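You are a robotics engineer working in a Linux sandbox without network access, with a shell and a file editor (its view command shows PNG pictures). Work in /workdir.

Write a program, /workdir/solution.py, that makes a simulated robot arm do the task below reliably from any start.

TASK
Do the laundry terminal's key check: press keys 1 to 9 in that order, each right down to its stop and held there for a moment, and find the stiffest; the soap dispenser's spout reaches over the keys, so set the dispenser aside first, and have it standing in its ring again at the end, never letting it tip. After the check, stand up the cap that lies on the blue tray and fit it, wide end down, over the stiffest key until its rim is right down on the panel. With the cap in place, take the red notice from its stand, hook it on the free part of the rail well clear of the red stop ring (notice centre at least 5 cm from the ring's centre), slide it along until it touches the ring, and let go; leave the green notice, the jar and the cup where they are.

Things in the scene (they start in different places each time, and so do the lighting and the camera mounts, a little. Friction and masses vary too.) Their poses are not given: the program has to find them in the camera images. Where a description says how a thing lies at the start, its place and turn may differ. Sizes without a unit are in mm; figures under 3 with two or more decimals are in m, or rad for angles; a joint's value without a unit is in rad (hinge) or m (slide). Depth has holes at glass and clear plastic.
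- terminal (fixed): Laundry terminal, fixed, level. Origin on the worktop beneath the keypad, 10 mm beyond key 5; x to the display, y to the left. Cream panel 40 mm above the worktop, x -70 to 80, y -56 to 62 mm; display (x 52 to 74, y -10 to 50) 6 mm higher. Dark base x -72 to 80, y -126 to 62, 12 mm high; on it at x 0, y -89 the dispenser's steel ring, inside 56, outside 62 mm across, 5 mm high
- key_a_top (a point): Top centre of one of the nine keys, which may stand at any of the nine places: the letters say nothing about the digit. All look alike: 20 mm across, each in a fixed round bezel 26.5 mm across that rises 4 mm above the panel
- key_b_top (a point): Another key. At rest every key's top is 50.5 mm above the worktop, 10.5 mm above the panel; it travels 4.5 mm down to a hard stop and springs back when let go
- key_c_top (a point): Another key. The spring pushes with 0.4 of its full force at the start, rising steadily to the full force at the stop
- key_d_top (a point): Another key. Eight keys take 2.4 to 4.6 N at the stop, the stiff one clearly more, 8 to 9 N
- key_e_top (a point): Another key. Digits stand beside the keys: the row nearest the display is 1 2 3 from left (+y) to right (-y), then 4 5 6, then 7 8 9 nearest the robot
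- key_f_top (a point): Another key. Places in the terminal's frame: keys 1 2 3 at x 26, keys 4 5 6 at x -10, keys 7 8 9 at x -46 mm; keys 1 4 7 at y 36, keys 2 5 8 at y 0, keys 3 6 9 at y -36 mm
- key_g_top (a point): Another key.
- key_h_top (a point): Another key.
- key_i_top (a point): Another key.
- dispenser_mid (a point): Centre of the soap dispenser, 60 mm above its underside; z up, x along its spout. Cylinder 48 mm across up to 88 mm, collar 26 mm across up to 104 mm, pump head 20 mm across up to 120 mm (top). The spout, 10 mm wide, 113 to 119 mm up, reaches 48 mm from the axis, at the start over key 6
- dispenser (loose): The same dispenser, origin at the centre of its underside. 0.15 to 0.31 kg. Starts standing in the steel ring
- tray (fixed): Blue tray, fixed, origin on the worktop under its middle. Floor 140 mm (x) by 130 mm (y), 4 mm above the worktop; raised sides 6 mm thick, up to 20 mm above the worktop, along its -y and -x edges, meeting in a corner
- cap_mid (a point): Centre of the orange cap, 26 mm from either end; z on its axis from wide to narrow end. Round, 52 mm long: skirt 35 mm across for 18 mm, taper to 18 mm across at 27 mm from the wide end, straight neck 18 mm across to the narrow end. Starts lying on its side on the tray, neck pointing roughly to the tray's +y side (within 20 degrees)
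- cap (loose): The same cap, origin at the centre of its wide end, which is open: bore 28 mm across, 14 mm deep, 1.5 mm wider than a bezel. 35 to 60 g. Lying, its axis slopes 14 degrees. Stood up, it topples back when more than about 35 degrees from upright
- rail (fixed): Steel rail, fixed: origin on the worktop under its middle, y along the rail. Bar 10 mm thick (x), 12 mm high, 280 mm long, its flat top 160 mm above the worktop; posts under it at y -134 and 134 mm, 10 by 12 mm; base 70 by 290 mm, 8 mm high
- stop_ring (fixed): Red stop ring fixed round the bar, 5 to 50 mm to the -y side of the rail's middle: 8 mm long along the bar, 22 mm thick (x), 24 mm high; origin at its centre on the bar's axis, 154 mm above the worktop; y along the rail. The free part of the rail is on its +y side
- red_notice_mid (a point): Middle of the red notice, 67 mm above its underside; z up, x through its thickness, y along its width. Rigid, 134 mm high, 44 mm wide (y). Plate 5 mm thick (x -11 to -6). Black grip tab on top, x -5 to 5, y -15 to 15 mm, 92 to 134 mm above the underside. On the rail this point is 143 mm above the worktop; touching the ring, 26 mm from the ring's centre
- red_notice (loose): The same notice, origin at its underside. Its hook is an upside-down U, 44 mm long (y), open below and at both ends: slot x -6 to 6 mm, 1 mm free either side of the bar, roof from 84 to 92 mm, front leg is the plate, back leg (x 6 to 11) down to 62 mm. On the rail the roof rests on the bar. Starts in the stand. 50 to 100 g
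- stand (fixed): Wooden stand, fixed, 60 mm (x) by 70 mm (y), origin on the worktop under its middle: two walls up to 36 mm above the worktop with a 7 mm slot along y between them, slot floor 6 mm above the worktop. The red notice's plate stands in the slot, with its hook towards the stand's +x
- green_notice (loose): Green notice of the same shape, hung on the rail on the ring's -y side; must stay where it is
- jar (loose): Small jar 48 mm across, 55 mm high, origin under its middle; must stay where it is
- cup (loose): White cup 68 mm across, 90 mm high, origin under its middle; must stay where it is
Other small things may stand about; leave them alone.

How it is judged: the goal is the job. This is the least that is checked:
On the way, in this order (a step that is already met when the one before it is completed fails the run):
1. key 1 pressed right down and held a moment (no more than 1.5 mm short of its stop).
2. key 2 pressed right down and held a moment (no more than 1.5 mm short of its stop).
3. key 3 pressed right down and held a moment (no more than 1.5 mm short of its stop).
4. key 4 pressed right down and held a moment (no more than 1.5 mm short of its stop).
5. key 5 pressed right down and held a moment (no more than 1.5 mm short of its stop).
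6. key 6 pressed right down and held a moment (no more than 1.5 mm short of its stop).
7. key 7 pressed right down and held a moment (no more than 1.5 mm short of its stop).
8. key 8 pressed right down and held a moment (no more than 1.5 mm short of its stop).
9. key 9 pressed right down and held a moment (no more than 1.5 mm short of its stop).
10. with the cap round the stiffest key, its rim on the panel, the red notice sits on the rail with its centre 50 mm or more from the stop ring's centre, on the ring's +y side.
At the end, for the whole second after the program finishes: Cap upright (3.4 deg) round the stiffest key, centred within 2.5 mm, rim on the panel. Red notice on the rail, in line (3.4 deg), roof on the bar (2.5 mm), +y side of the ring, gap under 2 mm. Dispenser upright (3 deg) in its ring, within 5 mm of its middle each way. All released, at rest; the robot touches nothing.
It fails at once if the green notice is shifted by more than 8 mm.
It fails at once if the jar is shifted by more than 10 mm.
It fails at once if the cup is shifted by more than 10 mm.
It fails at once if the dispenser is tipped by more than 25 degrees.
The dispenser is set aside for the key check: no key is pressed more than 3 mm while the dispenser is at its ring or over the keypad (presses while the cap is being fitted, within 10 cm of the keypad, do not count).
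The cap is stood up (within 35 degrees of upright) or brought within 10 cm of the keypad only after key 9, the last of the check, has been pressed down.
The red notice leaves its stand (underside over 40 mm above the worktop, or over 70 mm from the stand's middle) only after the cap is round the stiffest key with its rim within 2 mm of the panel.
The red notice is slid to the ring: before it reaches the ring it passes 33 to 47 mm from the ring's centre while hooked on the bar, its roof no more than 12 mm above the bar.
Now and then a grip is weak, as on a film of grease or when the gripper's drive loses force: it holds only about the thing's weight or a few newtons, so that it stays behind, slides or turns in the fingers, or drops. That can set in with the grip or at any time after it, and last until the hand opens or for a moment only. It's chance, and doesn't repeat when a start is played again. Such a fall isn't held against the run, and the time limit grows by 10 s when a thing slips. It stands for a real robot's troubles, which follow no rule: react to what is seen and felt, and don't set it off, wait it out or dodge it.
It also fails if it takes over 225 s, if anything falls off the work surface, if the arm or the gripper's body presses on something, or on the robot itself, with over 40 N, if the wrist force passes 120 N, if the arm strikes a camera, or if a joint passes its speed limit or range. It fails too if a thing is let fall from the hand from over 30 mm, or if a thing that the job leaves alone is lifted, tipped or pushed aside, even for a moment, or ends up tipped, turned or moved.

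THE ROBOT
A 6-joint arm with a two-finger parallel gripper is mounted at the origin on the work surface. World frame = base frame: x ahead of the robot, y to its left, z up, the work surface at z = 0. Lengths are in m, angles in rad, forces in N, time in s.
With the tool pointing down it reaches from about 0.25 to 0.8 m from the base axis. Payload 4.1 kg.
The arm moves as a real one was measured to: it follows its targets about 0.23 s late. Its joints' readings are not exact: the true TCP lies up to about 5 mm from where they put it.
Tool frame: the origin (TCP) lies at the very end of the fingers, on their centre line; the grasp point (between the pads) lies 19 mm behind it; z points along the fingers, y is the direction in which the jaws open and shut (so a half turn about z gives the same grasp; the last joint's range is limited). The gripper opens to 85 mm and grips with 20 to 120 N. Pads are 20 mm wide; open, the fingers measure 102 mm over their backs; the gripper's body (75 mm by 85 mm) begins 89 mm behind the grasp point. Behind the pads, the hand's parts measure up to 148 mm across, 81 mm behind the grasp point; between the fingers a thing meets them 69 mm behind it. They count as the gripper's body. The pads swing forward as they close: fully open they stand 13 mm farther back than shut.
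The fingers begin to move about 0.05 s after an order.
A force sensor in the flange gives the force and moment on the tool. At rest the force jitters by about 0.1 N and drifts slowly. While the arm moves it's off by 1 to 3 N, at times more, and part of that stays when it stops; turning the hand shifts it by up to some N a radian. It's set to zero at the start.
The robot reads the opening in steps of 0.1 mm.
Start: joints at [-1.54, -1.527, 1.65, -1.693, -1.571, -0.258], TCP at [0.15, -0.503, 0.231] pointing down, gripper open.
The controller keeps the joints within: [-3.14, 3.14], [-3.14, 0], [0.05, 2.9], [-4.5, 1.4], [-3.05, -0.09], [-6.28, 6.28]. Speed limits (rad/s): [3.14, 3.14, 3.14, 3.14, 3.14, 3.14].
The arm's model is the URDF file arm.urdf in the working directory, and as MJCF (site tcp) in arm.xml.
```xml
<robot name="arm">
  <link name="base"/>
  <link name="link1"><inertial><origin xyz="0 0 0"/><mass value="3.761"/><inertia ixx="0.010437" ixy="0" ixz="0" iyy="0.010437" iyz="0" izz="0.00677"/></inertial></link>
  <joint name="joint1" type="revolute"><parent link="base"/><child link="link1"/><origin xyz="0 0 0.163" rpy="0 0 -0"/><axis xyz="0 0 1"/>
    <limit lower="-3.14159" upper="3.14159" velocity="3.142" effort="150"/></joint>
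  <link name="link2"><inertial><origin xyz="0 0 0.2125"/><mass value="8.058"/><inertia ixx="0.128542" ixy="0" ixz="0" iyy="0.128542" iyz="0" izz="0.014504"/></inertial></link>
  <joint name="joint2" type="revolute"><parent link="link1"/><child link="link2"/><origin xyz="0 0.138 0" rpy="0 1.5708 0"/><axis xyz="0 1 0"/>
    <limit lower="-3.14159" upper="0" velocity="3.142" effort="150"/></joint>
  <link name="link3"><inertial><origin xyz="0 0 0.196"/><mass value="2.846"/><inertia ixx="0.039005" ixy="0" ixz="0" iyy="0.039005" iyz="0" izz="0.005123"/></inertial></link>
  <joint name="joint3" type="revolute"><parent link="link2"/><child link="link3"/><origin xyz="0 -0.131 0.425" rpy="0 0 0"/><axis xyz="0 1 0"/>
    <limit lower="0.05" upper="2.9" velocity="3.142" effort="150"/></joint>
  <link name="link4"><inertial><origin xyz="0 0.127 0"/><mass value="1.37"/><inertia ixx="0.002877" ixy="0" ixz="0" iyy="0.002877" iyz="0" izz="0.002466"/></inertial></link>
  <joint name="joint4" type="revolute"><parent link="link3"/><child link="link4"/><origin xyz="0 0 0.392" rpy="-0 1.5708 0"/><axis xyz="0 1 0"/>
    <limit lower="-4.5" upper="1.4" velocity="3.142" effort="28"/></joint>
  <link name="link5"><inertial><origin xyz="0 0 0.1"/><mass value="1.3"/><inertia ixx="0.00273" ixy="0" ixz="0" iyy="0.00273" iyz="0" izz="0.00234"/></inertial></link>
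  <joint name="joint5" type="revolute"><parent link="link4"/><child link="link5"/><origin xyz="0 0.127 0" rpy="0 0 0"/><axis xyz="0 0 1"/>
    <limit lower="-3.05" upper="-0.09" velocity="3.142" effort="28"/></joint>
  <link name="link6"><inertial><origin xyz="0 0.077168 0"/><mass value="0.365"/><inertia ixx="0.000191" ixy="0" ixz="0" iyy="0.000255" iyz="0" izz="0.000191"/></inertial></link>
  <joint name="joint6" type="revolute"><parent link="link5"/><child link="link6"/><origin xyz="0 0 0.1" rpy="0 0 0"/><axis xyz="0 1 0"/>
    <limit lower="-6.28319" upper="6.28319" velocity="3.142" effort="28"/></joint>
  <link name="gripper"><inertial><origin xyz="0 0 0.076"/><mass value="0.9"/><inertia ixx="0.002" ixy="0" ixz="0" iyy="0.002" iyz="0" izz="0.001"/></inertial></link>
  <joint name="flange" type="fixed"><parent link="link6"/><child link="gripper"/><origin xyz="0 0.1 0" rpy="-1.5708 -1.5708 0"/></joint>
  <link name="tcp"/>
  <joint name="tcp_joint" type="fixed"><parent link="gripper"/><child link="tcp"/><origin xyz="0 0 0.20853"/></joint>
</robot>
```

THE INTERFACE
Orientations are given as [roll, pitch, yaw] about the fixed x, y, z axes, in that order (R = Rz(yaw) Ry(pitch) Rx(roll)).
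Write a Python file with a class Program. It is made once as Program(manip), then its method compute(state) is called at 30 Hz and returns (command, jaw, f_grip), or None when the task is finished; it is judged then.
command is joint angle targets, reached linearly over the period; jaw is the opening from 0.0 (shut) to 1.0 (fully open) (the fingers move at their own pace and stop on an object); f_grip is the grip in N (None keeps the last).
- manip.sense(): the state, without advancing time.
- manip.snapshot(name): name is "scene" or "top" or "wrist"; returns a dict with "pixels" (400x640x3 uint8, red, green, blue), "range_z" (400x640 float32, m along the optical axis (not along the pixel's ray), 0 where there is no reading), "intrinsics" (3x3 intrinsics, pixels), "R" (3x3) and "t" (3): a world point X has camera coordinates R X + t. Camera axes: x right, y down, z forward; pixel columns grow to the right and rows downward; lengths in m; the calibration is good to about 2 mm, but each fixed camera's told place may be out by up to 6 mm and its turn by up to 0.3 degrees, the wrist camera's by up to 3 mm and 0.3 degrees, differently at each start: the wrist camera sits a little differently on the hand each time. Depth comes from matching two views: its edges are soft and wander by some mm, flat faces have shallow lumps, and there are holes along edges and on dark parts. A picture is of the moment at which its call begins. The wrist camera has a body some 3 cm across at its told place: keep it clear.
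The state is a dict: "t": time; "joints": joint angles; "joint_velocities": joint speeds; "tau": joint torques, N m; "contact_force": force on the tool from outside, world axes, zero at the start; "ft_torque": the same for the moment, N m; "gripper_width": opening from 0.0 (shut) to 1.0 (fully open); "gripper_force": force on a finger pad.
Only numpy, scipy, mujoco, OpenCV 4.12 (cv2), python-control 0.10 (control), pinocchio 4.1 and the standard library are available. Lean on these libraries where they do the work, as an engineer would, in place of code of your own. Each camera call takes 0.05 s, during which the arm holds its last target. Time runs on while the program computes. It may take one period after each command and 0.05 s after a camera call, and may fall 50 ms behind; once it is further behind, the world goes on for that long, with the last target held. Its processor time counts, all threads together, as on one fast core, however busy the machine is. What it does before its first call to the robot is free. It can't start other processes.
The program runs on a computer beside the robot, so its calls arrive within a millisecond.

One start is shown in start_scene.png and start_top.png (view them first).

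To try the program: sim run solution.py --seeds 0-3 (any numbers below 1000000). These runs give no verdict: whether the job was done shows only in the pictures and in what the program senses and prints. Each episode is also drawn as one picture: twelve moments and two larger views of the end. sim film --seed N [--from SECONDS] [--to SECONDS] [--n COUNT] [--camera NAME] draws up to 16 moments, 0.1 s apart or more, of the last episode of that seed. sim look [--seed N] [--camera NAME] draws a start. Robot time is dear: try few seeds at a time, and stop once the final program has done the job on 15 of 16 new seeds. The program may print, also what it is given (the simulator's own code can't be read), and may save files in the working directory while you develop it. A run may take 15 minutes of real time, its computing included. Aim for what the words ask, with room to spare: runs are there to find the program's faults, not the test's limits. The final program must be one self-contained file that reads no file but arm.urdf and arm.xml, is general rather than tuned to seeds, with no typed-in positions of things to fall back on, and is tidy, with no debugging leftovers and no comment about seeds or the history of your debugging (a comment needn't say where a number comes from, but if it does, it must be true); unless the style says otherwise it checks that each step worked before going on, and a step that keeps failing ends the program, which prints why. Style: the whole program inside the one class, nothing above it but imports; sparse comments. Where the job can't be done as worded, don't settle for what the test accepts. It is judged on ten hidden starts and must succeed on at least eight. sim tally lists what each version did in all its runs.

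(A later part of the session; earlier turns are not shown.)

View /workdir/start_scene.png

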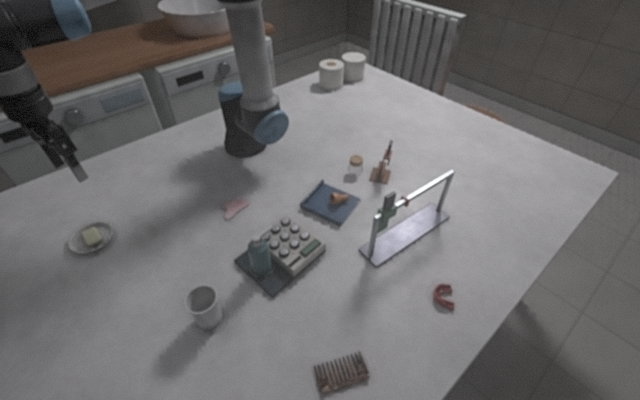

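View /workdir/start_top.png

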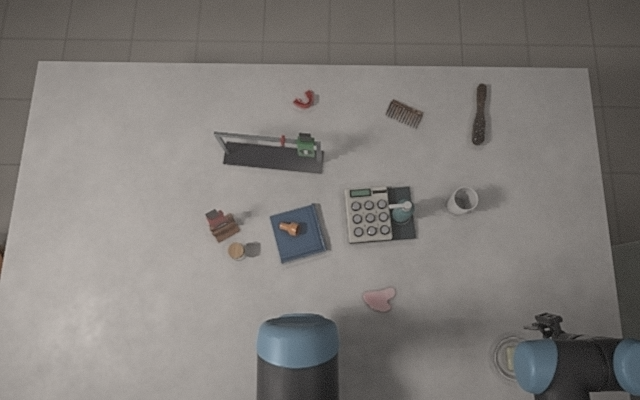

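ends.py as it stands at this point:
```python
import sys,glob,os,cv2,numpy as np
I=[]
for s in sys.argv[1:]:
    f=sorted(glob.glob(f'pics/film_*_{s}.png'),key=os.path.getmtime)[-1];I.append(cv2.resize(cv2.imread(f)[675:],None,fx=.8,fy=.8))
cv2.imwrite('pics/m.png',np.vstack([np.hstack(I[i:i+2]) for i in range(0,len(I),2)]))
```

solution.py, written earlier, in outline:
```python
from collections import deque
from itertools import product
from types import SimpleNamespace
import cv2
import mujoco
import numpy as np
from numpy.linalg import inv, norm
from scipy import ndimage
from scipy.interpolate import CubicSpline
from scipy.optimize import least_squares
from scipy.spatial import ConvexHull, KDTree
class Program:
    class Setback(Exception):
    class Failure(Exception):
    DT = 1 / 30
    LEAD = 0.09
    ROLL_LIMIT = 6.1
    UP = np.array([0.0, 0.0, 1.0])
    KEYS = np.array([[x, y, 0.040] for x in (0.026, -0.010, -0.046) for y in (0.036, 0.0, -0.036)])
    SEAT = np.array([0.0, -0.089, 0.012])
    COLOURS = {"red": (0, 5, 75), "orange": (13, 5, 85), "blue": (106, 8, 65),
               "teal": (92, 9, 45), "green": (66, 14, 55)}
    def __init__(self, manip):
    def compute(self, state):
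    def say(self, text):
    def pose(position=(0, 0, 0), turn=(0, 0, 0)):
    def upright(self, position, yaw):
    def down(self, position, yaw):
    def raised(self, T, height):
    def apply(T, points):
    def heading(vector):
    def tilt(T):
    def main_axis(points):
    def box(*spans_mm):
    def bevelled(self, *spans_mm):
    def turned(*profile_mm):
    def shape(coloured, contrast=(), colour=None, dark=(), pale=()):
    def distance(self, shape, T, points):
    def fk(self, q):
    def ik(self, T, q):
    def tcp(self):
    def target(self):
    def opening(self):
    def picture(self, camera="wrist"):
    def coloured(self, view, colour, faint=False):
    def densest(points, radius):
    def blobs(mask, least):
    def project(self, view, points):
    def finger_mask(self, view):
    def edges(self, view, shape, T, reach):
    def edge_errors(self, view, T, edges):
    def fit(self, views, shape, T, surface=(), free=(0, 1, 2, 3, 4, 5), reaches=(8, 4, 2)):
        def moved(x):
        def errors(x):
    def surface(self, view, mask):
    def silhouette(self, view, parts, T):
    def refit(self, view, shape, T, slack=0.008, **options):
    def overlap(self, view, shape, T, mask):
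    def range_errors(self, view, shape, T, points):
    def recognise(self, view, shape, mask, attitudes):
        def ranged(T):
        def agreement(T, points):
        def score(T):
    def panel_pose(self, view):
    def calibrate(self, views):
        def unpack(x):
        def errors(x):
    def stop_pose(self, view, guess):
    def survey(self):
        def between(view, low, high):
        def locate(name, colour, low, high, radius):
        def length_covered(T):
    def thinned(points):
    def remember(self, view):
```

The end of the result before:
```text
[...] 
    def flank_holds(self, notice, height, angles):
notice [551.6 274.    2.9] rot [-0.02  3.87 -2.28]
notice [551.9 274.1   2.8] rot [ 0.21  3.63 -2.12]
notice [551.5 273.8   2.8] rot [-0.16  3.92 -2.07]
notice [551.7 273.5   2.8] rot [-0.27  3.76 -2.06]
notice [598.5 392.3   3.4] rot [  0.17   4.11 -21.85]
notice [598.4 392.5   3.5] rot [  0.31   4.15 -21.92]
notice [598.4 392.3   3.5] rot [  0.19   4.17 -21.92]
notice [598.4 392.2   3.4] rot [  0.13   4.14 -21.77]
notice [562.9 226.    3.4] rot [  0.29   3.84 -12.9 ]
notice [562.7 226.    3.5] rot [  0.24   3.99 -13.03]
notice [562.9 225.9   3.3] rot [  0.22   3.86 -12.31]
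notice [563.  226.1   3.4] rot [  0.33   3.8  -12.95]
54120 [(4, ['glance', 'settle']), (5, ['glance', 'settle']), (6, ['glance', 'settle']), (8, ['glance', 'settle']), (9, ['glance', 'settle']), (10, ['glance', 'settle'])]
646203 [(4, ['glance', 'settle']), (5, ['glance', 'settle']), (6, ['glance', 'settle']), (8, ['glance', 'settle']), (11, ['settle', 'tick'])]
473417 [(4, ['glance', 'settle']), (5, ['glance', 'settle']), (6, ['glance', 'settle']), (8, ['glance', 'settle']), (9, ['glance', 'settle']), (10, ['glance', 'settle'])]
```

```bash
cd /workdir && python -c "import solution" && time sim run solution.py --seeds 301,304,305,306 && python ends.py 301 304 305 306
```

View /workdir/pics/m.png

```text
seed 301: ran (113.95 s, 1.9 s of it while the program computed)
  peaks (forces smoothed over 0.04 s; joint_speed as a share of its limit): {'wrist_N': 19.83, 'joint_speed': 0.65}
  printed:
    [ 17.5 s] the dispenser stands 151.3 mm from the middle of its ring
    [ 43.2 s] key forces [1.8 3.1 7.7 2.5 3.5 2.9 3.6 2.3 3.1] N, the stiffest is key 3
    [ 70.3 s] the cap is seated, off by [0.7 0.5 0. ] mm and 1.5 degrees
    [ 82.2 s] the dispenser stands 1.2 mm from the middle of its ring
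    [ 91.8 s] hanging the notice: the grip does not hold
    [112.6 s] the notice hangs against the ring, measured gap -0.4 mm
    [112.6 s] done
seed 304: ran (104.96 s, 0.69 s of it while the program computed)
  peaks (forces smoothed over 0.04 s; joint_speed as a share of its limit): {'wrist_N': 19.17, 'joint_speed': 0.66}
  printed:
    [ 17.8 s] the dispenser stands 150.3 mm from the middle of its ring
    [ 42.9 s] key forces [2.2 3.  7.4 2.2 2.8 2.5 3.1 2.9 4.1] N, the stiffest is key 3
    [ 69.1 s] the cap is seated, off by [ 0.6 -0.4 -0.2] mm and 0.9 degrees
    [ 80.7 s] the dispenser stands 0.9 mm from the middle of its ring
    [103.6 s] the notice hangs against the ring, measured gap -0.8 mm
    [103.6 s] done
seed 305: ran (120.49 s, 1.43 s of it while the program computed)
  peaks (forces smoothed over 0.04 s; joint_speed as a share of its limit): {'wrist_N': 21.91, 'joint_speed': 0.65}
  printed:
    [ 17.9 s] the dispenser stands 151.7 mm from the middle of its ring
    [ 43.7 s] key forces [2.7 3.  3.  2.2 3.3 3.1 3.4 2.6 7.3] N, the stiffest is key 9
    [ 59.8 s] fitting the cap: it slipped out of the fingers
    [ 83.6 s] the cap is seated, off by [ 0.9 -0.7 -0.6] mm and 0.4 degrees
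    [ 95.2 s] the dispenser stands 1.0 mm from the middle of its ring
    [119.1 s] the notice hangs against the ring, measured gap -0.7 mm
    [119.1 s] done
seed 306: ran (130.68 s, 3.38 s of it while the program computed)
  peaks (forces smoothed over 0.04 s; joint_speed as a share of its limit): {'wrist_N': 17.54, 'joint_speed': 0.66}
  printed:
    [ 18.0 s] the dispenser stands 151.1 mm from the middle of its ring
    [ 43.7 s] key forces [2.6 3.5 7.1 4.1 2.9 3.1 2.8 2.1 3.3] N, the stiffest is key 3
    [ 84.1 s] the cap is seated, off by [ 0.6 -0.4 -0.5] mm and 0.3 degrees
    [ 96.2 s] the dispenser stands 1.4 mm from the middle of its ring
    [107.7 s] hanging the notice: the grip does not hold
    [129.3 s] the notice hangs against the ring, measured gap -0.6 mm
    [129.3 s] done
seed 301 drawn, picture: /workdir/pics/film_63_301.png
seed 304 drawn, picture: /workdir/pics/film_63_304.png
seed 305 drawn, picture: /workdir/pics/film_63_305.png
seed 306 drawn, picture: /workdir/pics/film_63_306.png
4 run

real	8m31.700s
user	0m0.052s
sys	0m0.011s
```

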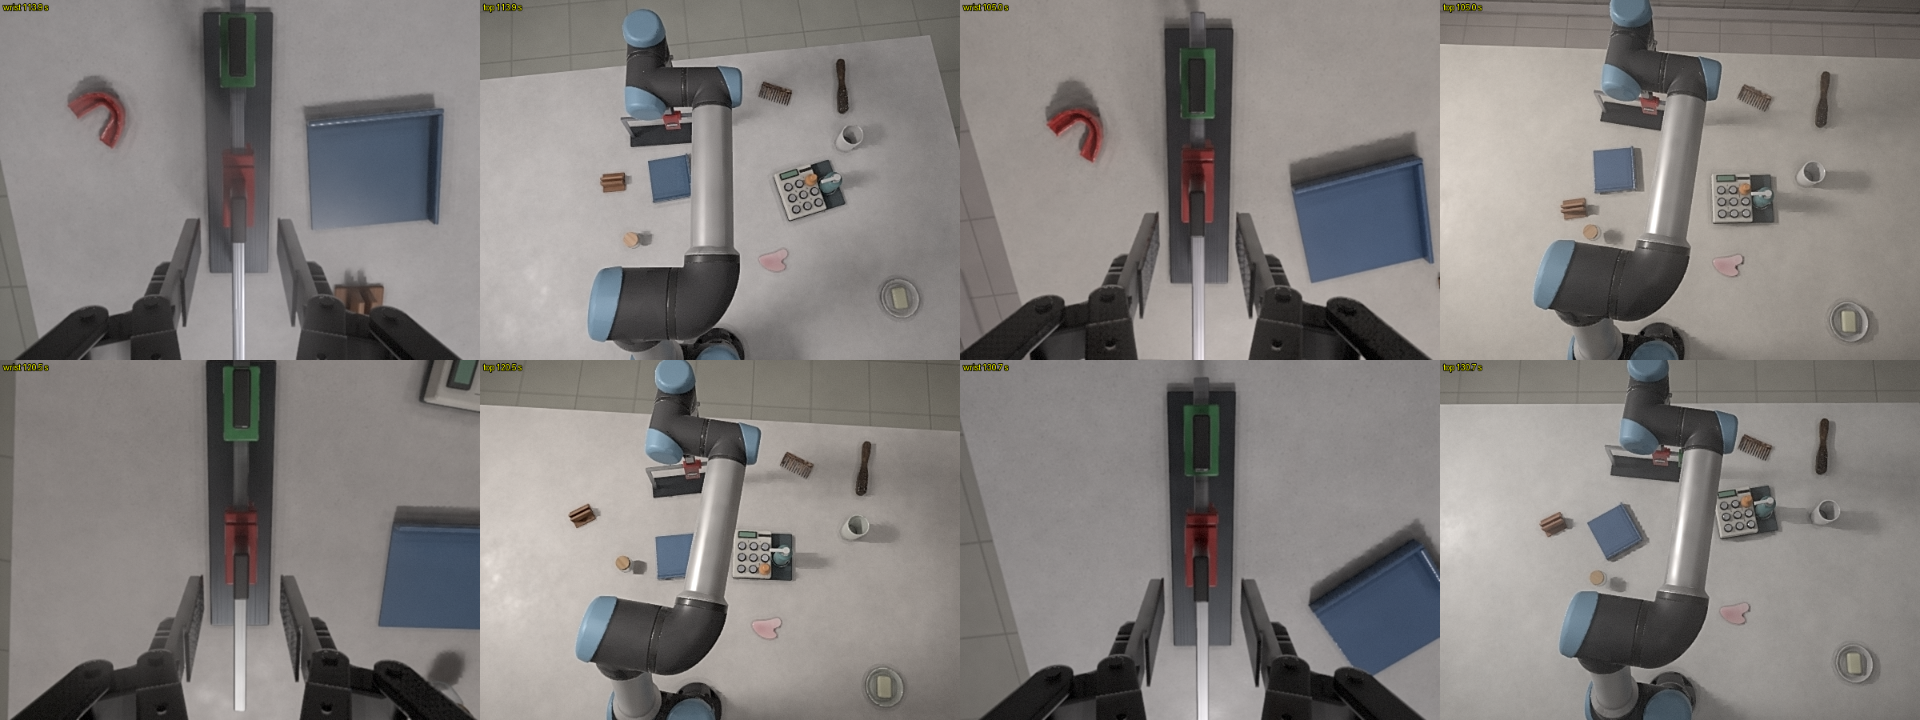

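```bash
cd /workdir && sim film --seed 305 --from 56.5 --to 61 --n 16 --camera wrist
```

```text
picture: /workdir/pics/part_3_305.png
```

View /workdir/pics/part_3_305.png

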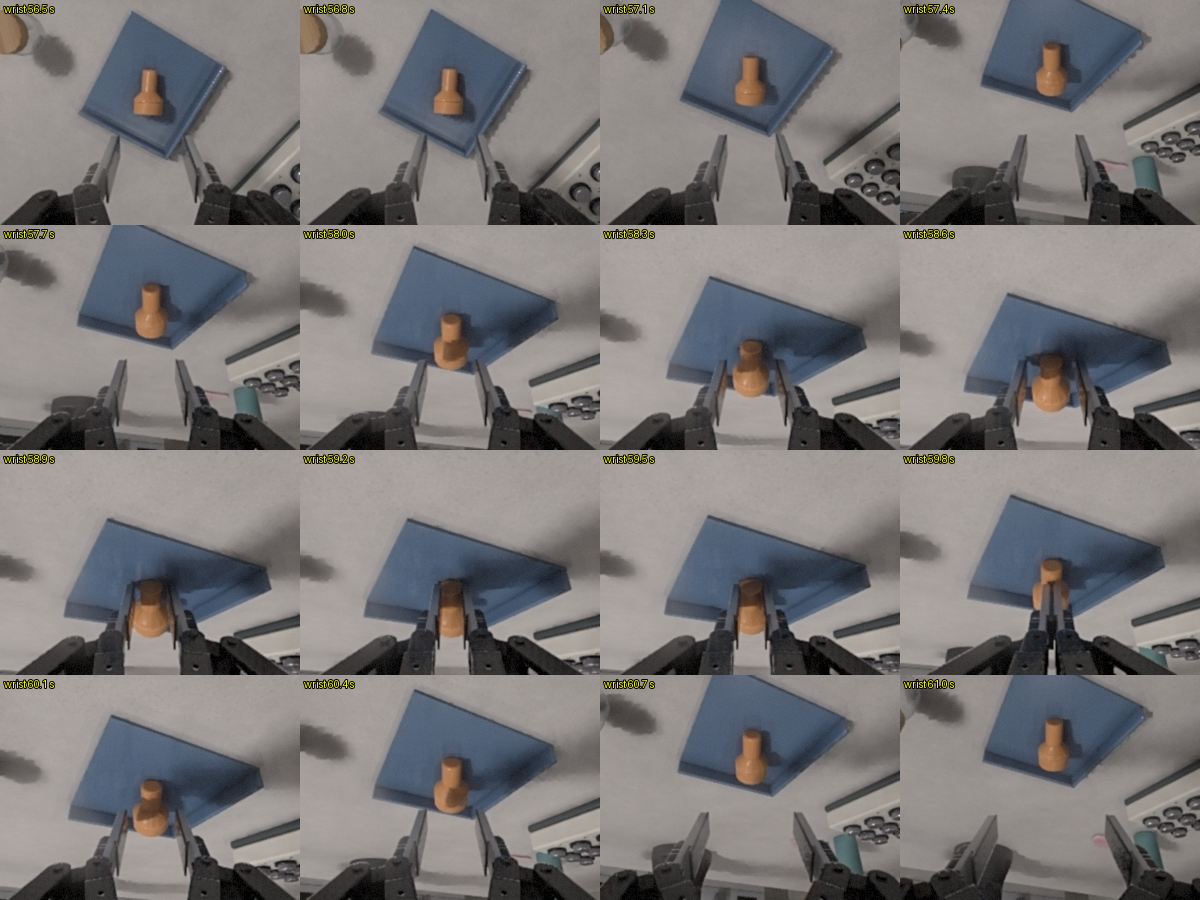

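```bash
cd /workdir && sim run solution.py --seeds 307-310 && python ends.py 307 308 309 310
```

View /workdir/pics/m.png

```text
seed 307: ran (123.53 s, 1.8 s of it while the program computed)
  peaks (forces smoothed over 0.04 s; joint_speed as a share of its limit): {'wrist_N': 17.06, 'joint_speed': 0.66}
  printed:
    [ 17.6 s] the dispenser stands 149.4 mm from the middle of its ring
    [ 44.1 s] key forces [3.3 3.4 7.3 2.4 3.1 3.5 2.5 3.9 1.9] N, the stiffest is key 3
    [ 70.7 s] the cap is seated, off by [-0.1 -0.5 -0.3] mm and 0.4 degrees
    [ 82.4 s] the dispenser stands 1.4 mm from the middle of its ring
    [ 92.7 s] hanging the notice: the grip does not hold
    [100.8 s] hanging the notice: the grip does not hold
    [122.2 s] the notice hangs against the ring, measured gap -2.2 mm
    [122.2 s] done
seed 308: ran (124.82 s, 2.27 s of it while the program computed)
  peaks (forces smoothed over 0.04 s; joint_speed as a share of its limit): {'wrist_N': 16.8, 'joint_speed': 0.66}
  printed:
    [ 18.0 s] the dispenser stands 150.0 mm from the middle of its ring
    [ 45.1 s] key forces [6.7 3.  2.8 2.8 2.9 2.5 2.4 3.5 3.5] N, the stiffest is key 1
    [ 84.8 s] the cap is seated, off by [ 0.1  0.4 -0.4] mm and 0.5 degrees
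    [ 97.7 s] the dispenser stands 1.8 mm from the middle of its ring
    [123.5 s] the notice hangs against the ring, measured gap -0.6 mm
    [123.5 s] done
seed 309: ran (128.95 s, 1.85 s of it while the program computed)
  peaks (forces smoothed over 0.04 s; joint_speed as a share of its limit): {'wrist_N': 19.27, 'joint_speed': 0.66}
  printed:
    [ 17.6 s] the dispenser stands 151.3 mm from the middle of its ring
    [ 43.2 s] key forces [4.1 2.7 3.7 7.7 2.6 2.9 2.9 2.6 3.1] N, the stiffest is key 4
    [ 61.3 s] fitting the cap: it slipped out of the fingers
    [ 84.8 s] the cap is seated, off by [ 0.5 -0.9 -0.6] mm and 0.6 degrees
    [ 90.1 s] putting the dispenser back: the grip does not hold
    [103.4 s] the dispenser stands 1.8 mm from the middle of its ring
    [127.6 s] the notice hangs against the ring, measured gap -1.0 mm
    [127.6 s] done
seed 310: ran (207.64 s, 21.73 s of it while the program computed)
  peaks (forces smoothed over 0.04 s; joint_speed as a share of its limit): {'wrist_N': 17.47, 'joint_speed': 0.66}
  printed:
    [ 18.0 s] the dispenser stands 151.6 mm from the middle of its ring
    [ 44.0 s] key forces [3.8 2.5 3.1 2.3 3.1 2.7 3.6 3.7 7.1] N, the stiffest is key 9
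    [122.4 s] fitting the cap: the cap is not on its key
    [170.8 s] the cap is seated, off by [-1.2  0.7 -0.5] mm and 1.0 degrees
    [183.5 s] the dispenser stands 1.1 mm from the middle of its ring
    [206.3 s] the notice hangs against the ring, measured gap -0.5 mm
    [206.3 s] done
seed 307 drawn, picture: /workdir/pics/film_67_307.png
seed 308 drawn, picture: /workdir/pics/film_67_308.png
seed 309 drawn, picture: /workdir/pics/film_67_309.png
seed 310 drawn, picture: /workdir/pics/film_67_310.png
4 run
```

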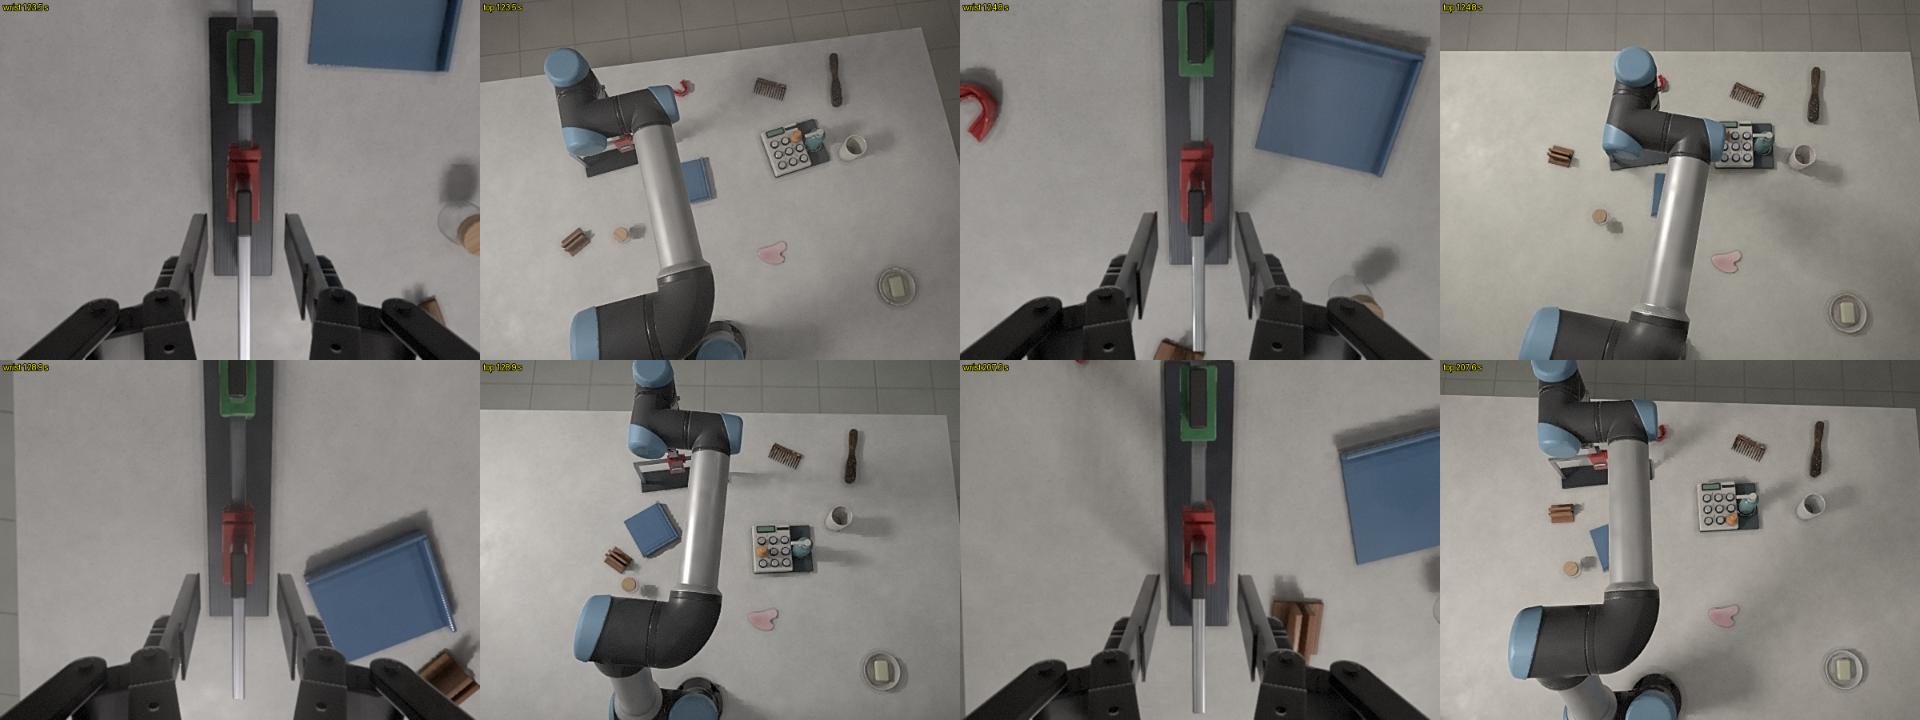

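```bash
cd /workdir && sim film --seed 310 --from 46 --to 166 --n 16 --camera wrist; sim film --seed 307 --from 90.5 --to 102 --n 16 --camera wrist; sim film --seed 309 --from 60 --to 61.5 --n 16 --camera wrist
```

```text
picture: /workdir/pics/part_4_310.png
picture: /workdir/pics/part_5_307.png
picture: /workdir/pics/part_6_309.png
```

View /workdir/pics/part_4_310.png

View /workdir/pics/part_5_307.png

View /workdir/pics/part_6_309.png

```bash
cd /workdir && cat dev.py > devi.py && cat >> devi.py <<'EOF'
    def stand_cap(s,cap):
        if s.state['t']>80: raise s.Failure('cut')
        s.say('stand_cap');pickle.dump((cap,s.q,s.obstacles,s.tray,s.cap_turned),open('data/sc_%d_%d.pkl'%(int(abs(s.snaps[0]['t'][0])*1e7),len(s.snaps)-1),'wb'))
        return (yield from Base.stand_cap(s,cap))
    def seat_cap(s,cap): raise s.Failure('cut');yield
    def turn_plan(s,cap):
        p=Base.turn_plan(s,cap);s.say('turn caution %.2f %s'%(s.caution,p and (p.space,(p.goal[:3,3]*1000).round(1),np.degrees(s.heading(p.goal[:3,2])))));return p
EOF
sim run devi.py --seeds 309,310
```

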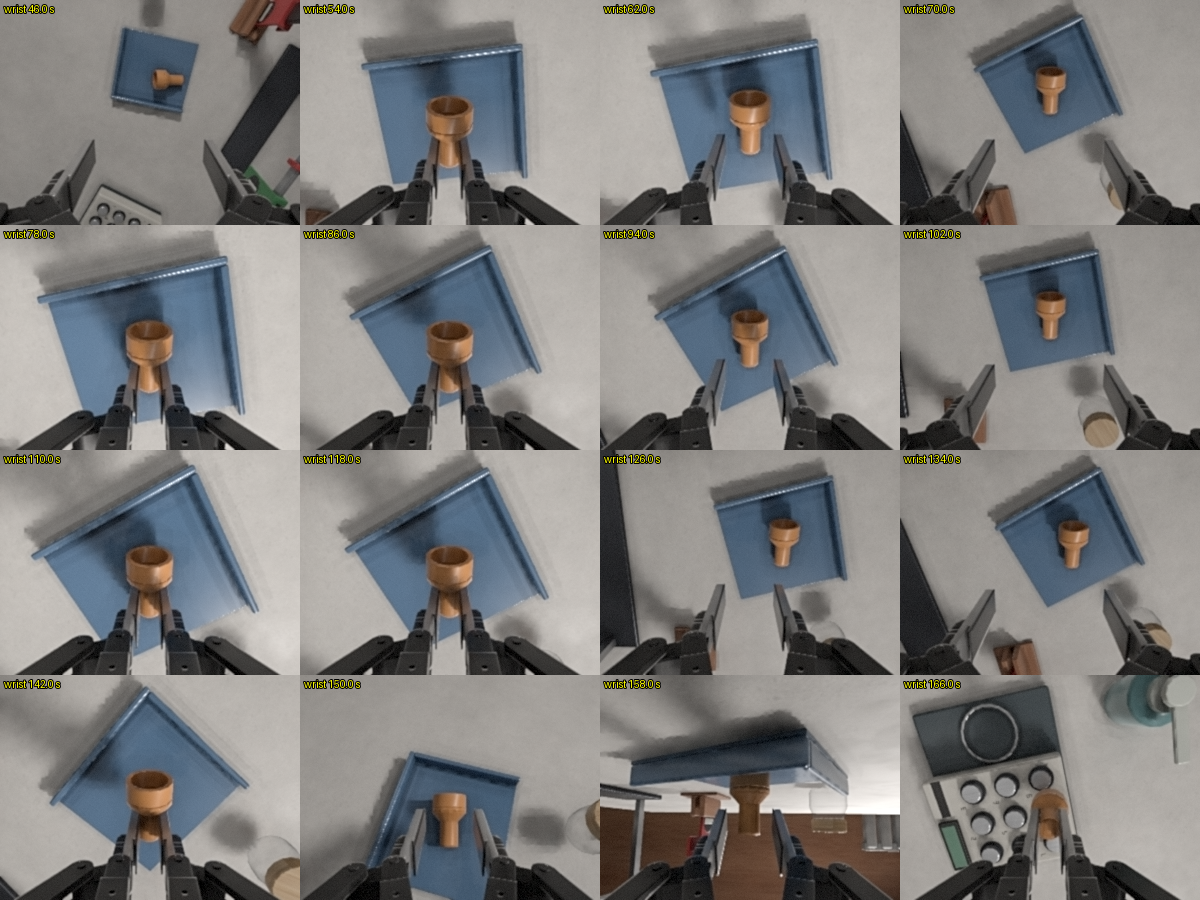

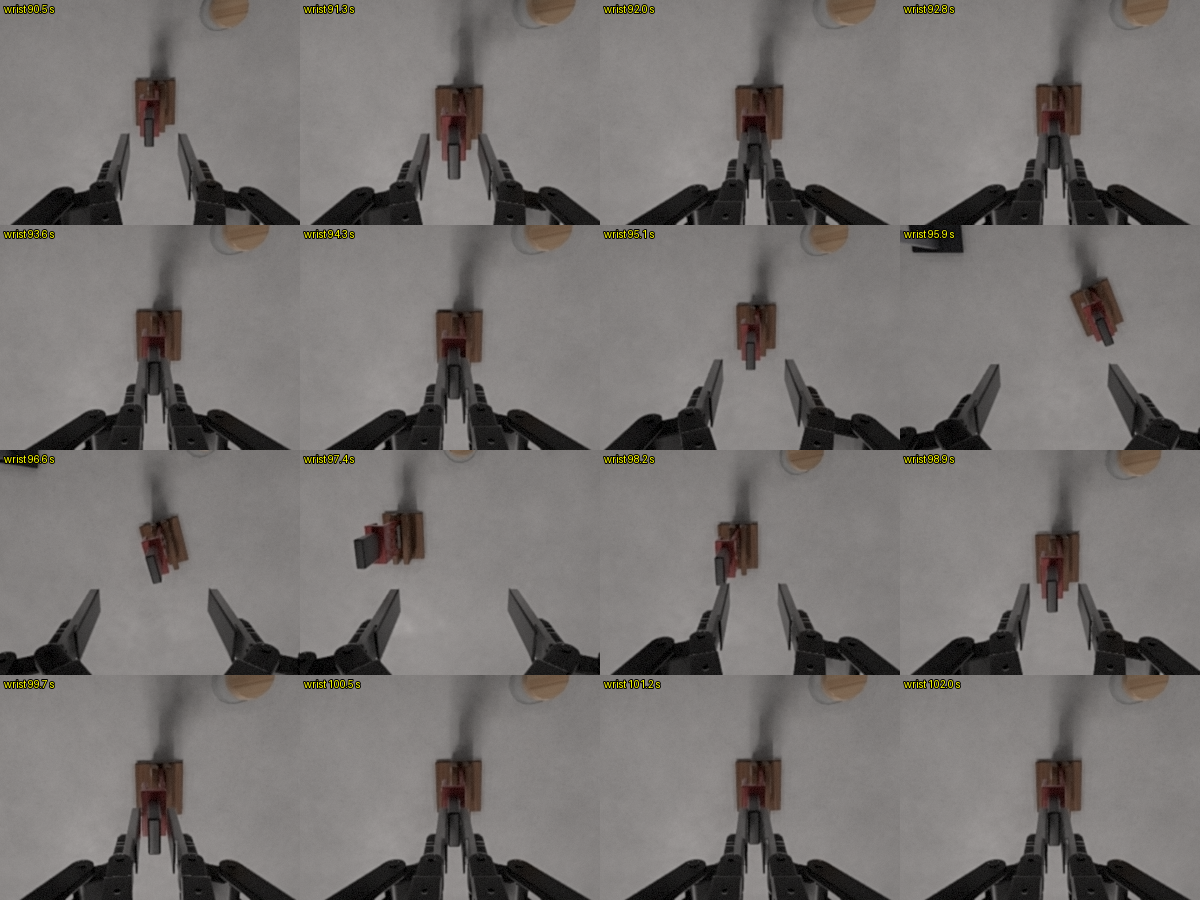

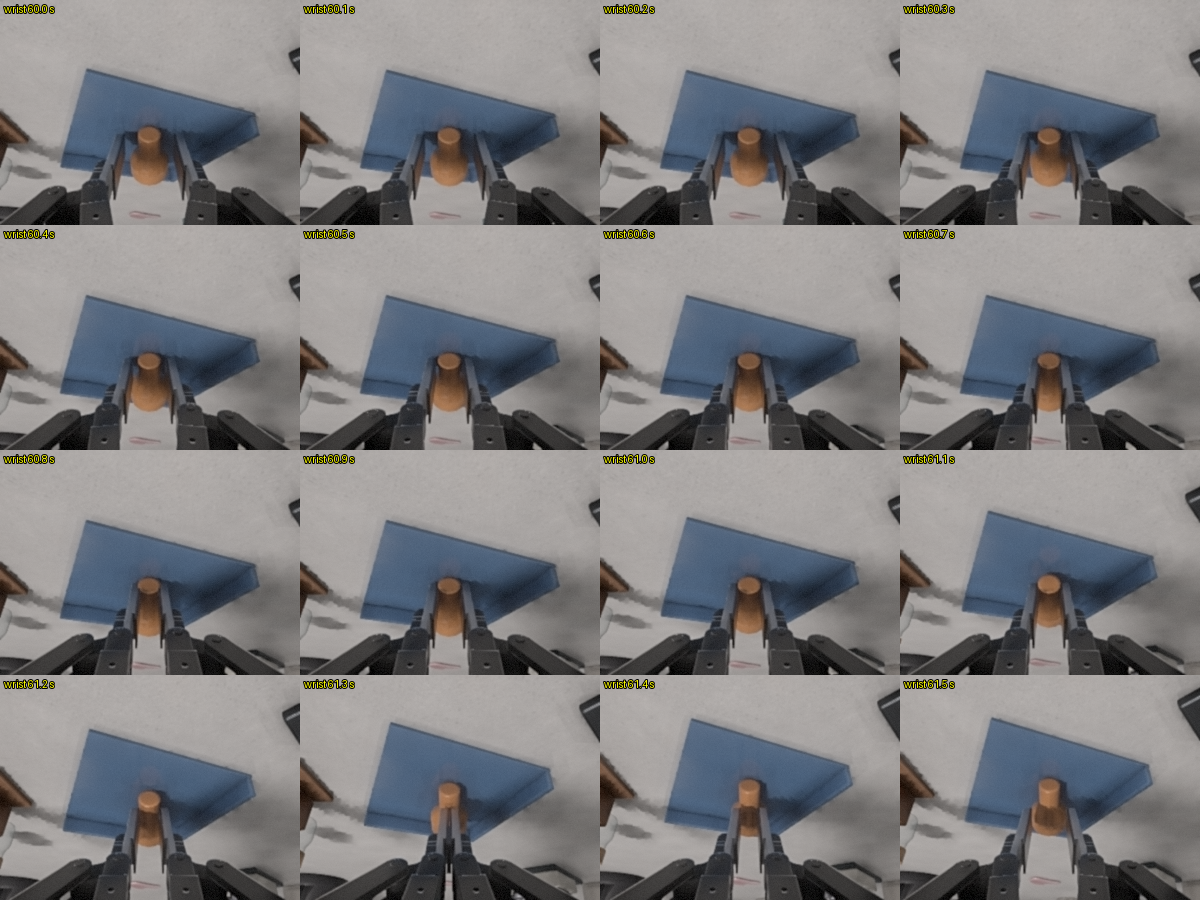

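```text
seed 309: ran (71.05 s, 1.53 s of it while the program computed)
  peaks (forces smoothed over 0.04 s; joint_speed as a share of its limit): {'wrist_N': 18.68, 'joint_speed': 0.66}
  printed:
    [  6.6 s] #5 mount [-2.3 -1.1  0.4] r[-0.2  0.3 -0. ] term [ 465.2 -226.5   -0.8] r[0.1 0.  2.1]
    [  7.7 s] #6 bottle [  0.9 -89.1  11.4] r[-0.1  0.1 92.8]
    [ 10.9 s] #7 grip d [-1.3  0.6 -0.5] r[0. 0. 0.] w 44.8 f 61
    [ 14.3 s] #8 grip d [-0.1  0.3 -0.1] r[0. 0. 0.] w 44.8 f 61
    [ 16.4 s] #8 feel True 3.5 of 6.0
    [ 17.7 s] #9 bottle [-149.7  -94.1   -0.4] r[-0.1  0.  89.7]
    [ 17.7 s] #9 the dispenser stands 150.3 mm from the middle of its ring
    [ 43.8 s] #9 key forces [3.9 3.1 3.7 7.2 2.  3.  2.5 2.8 3.5] N, the stiffest is key 4
    [ 47.5 s] #11 recog [549.6 155.6  23.1] tilt 103.5 hd 156 score 0.65
    [ 47.5 s] #11 stand_cap
    [ 47.5 s] #11 turn caution 1.00 (0.008, array([513.8, 145.4,  23.5]), np.float64(51.05868843447301))
    [ 52.7 s] #12 grip d [-2.1  3.2 -0.3] r[-0.   3.4 -0. ] w 14.4 f 40
    [ 54.8 s] #13 grip d [ 0.8 -2.1  0.4] r[0. 0. 0.] w 14.4 f 40
    [ 56.8 s] #13 feel True 3.0 of 6.0
    [ 58.5 s] #14 recog [518.5 143.9  22.7] tilt 102.7 hd 53 score 0.79
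    [ 58.5 s] #14 stand_cap
    [ 62.9 s] #15 grip d [-0.3  1.  -1.3] r[0. 0. 0.] w 14.1 f 40
    [ 65.4 s] #16 grip d [ 0.3  0.1 -0. ] r[0. 0. 0.] w 14.1 f 40
    [ 67.2 s] #16 feel True 1.8 of 6.0
    [ 69.5 s] #17 recog [529.4 159.8   2.1] tilt 0.6 hd 101 score 0.62
    [ 69.5 s] #17 stopped: cut
    data/r_710544.pkl 18 snaps; wall 273 in snaps 29 compute 2.7
seed 310: ran (86.53 s, 3.9 s of it while the program computed)
  peaks (forces smoothed over 0.04 s; joint_speed as a share of its limit): {'wrist_N': 17.57, 'joint_speed': 0.65}
  printed:
    [  6.8 s] #5 mount [-1.9 -1.1  0.2] r[-0.  0.  0.] term [ 581.1 -175.    -0.4] r[0.1 0.1 3.9]
    [  7.9 s] #6 bottle [  1.9 -86.7  11.5] r[-0.1 -0.  90.4]
    [ 11.0 s] #7 grip d [ -0.9   0.7 -14.2] r[0. 0. 0.] w 47.0 f 11
    [ 11.0 s] #7 setting the dispenser aside: the grip does not hold
    [ 13.3 s] #7 feel False 15.2 of 15.4
    [ 15.1 s] #8 bottle [  2.2 -87.8  11.5] r[-0.1 -0.  89.7]
    [ 18.4 s] #9 grip d [ 0.2  0.6 -0.7] r[0. 0. 0.] w 44.8 f 61
    [ 21.8 s] #10 grip d [-0.5  0.1  0.1] r[0. 0. 0.] w 44.8 f 61
    [ 23.9 s] #10 feel True 3.6 of 6.0
    [ 25.2 s] #11 bottle [-148.8  -93.6   -0.6] r[-0.1 -0.  90.8]
    [ 25.2 s] #11 the dispenser stands 149.4 mm from the middle of its ring
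    [ 51.8 s] #11 key forces [3.5 2.6 3.1 2.2 2.6 2.4 3.1 3.7 7.3] N, the stiffest is key 9
    [ 55.2 s] #13 recog [467.1 131.4  23.3] tilt 105.1 hd 30 score 0.70
    [ 55.2 s] #13 stand_cap
    [ 55.2 s] #13 turn caution 1.00 (np.float64(0.007103243803793267), array([465.6, 115.9,  23.8]), np.float64(105.14363108808882))
    [ 59.9 s] #14 grip d [ 0.5 -0.5  0.8] r[0. 0. 0.] w 14.4 f 40
    [ 61.8 s] #15 grip d [-0.1 -0.2 -0.1] r[0. 0. 0.] w 14.4 f 41
    [ 64.0 s] #15 feel True 4.5 of 6.0
    [ 65.6 s] #16 recog [461.1 115.   23.1] tilt 105.5 hd 102 score 0.68
    [ 65.6 s] #16 stand_cap
    [ 65.6 s] #16 turn caution 0.55 (0.008, array([457.1, 115.5,  23.8]), np.float64(86.91262306634366))
    [ 70.8 s] #16 fitting the cap: it slipped out of the fingers
    [ 72.7 s] #17 recog [460.8 115.6  23.1] tilt 105.2 hd 103 score 0.72
    [ 72.7 s] #17 stand_cap
    [ 78.5 s] #18 grip d [-2.   0.9 -2.3] r[0. 0. 0.] w 14.1 f 40
    [ 80.8 s] #19 grip d [ 0.4 -0.3 -0.2] r[0. 0. 0.] w 14.1 f 40
    [ 82.7 s] #19 feel True 2.3 of 6.0
    [ 84.9 s] #20 recog [457.9 140.6   2.5] tilt 0.2 hd -82 score 0.67
    [ 84.9 s] #20 stopped: cut
    data/r_690290.pkl 21 snaps; wall 408 in snaps 47 compute 5.2
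seed 309 drawn, picture: /workdir/pics/film_69_309.png
seed 310 drawn, picture: /workdir/pics/film_69_310.png
2 run
```

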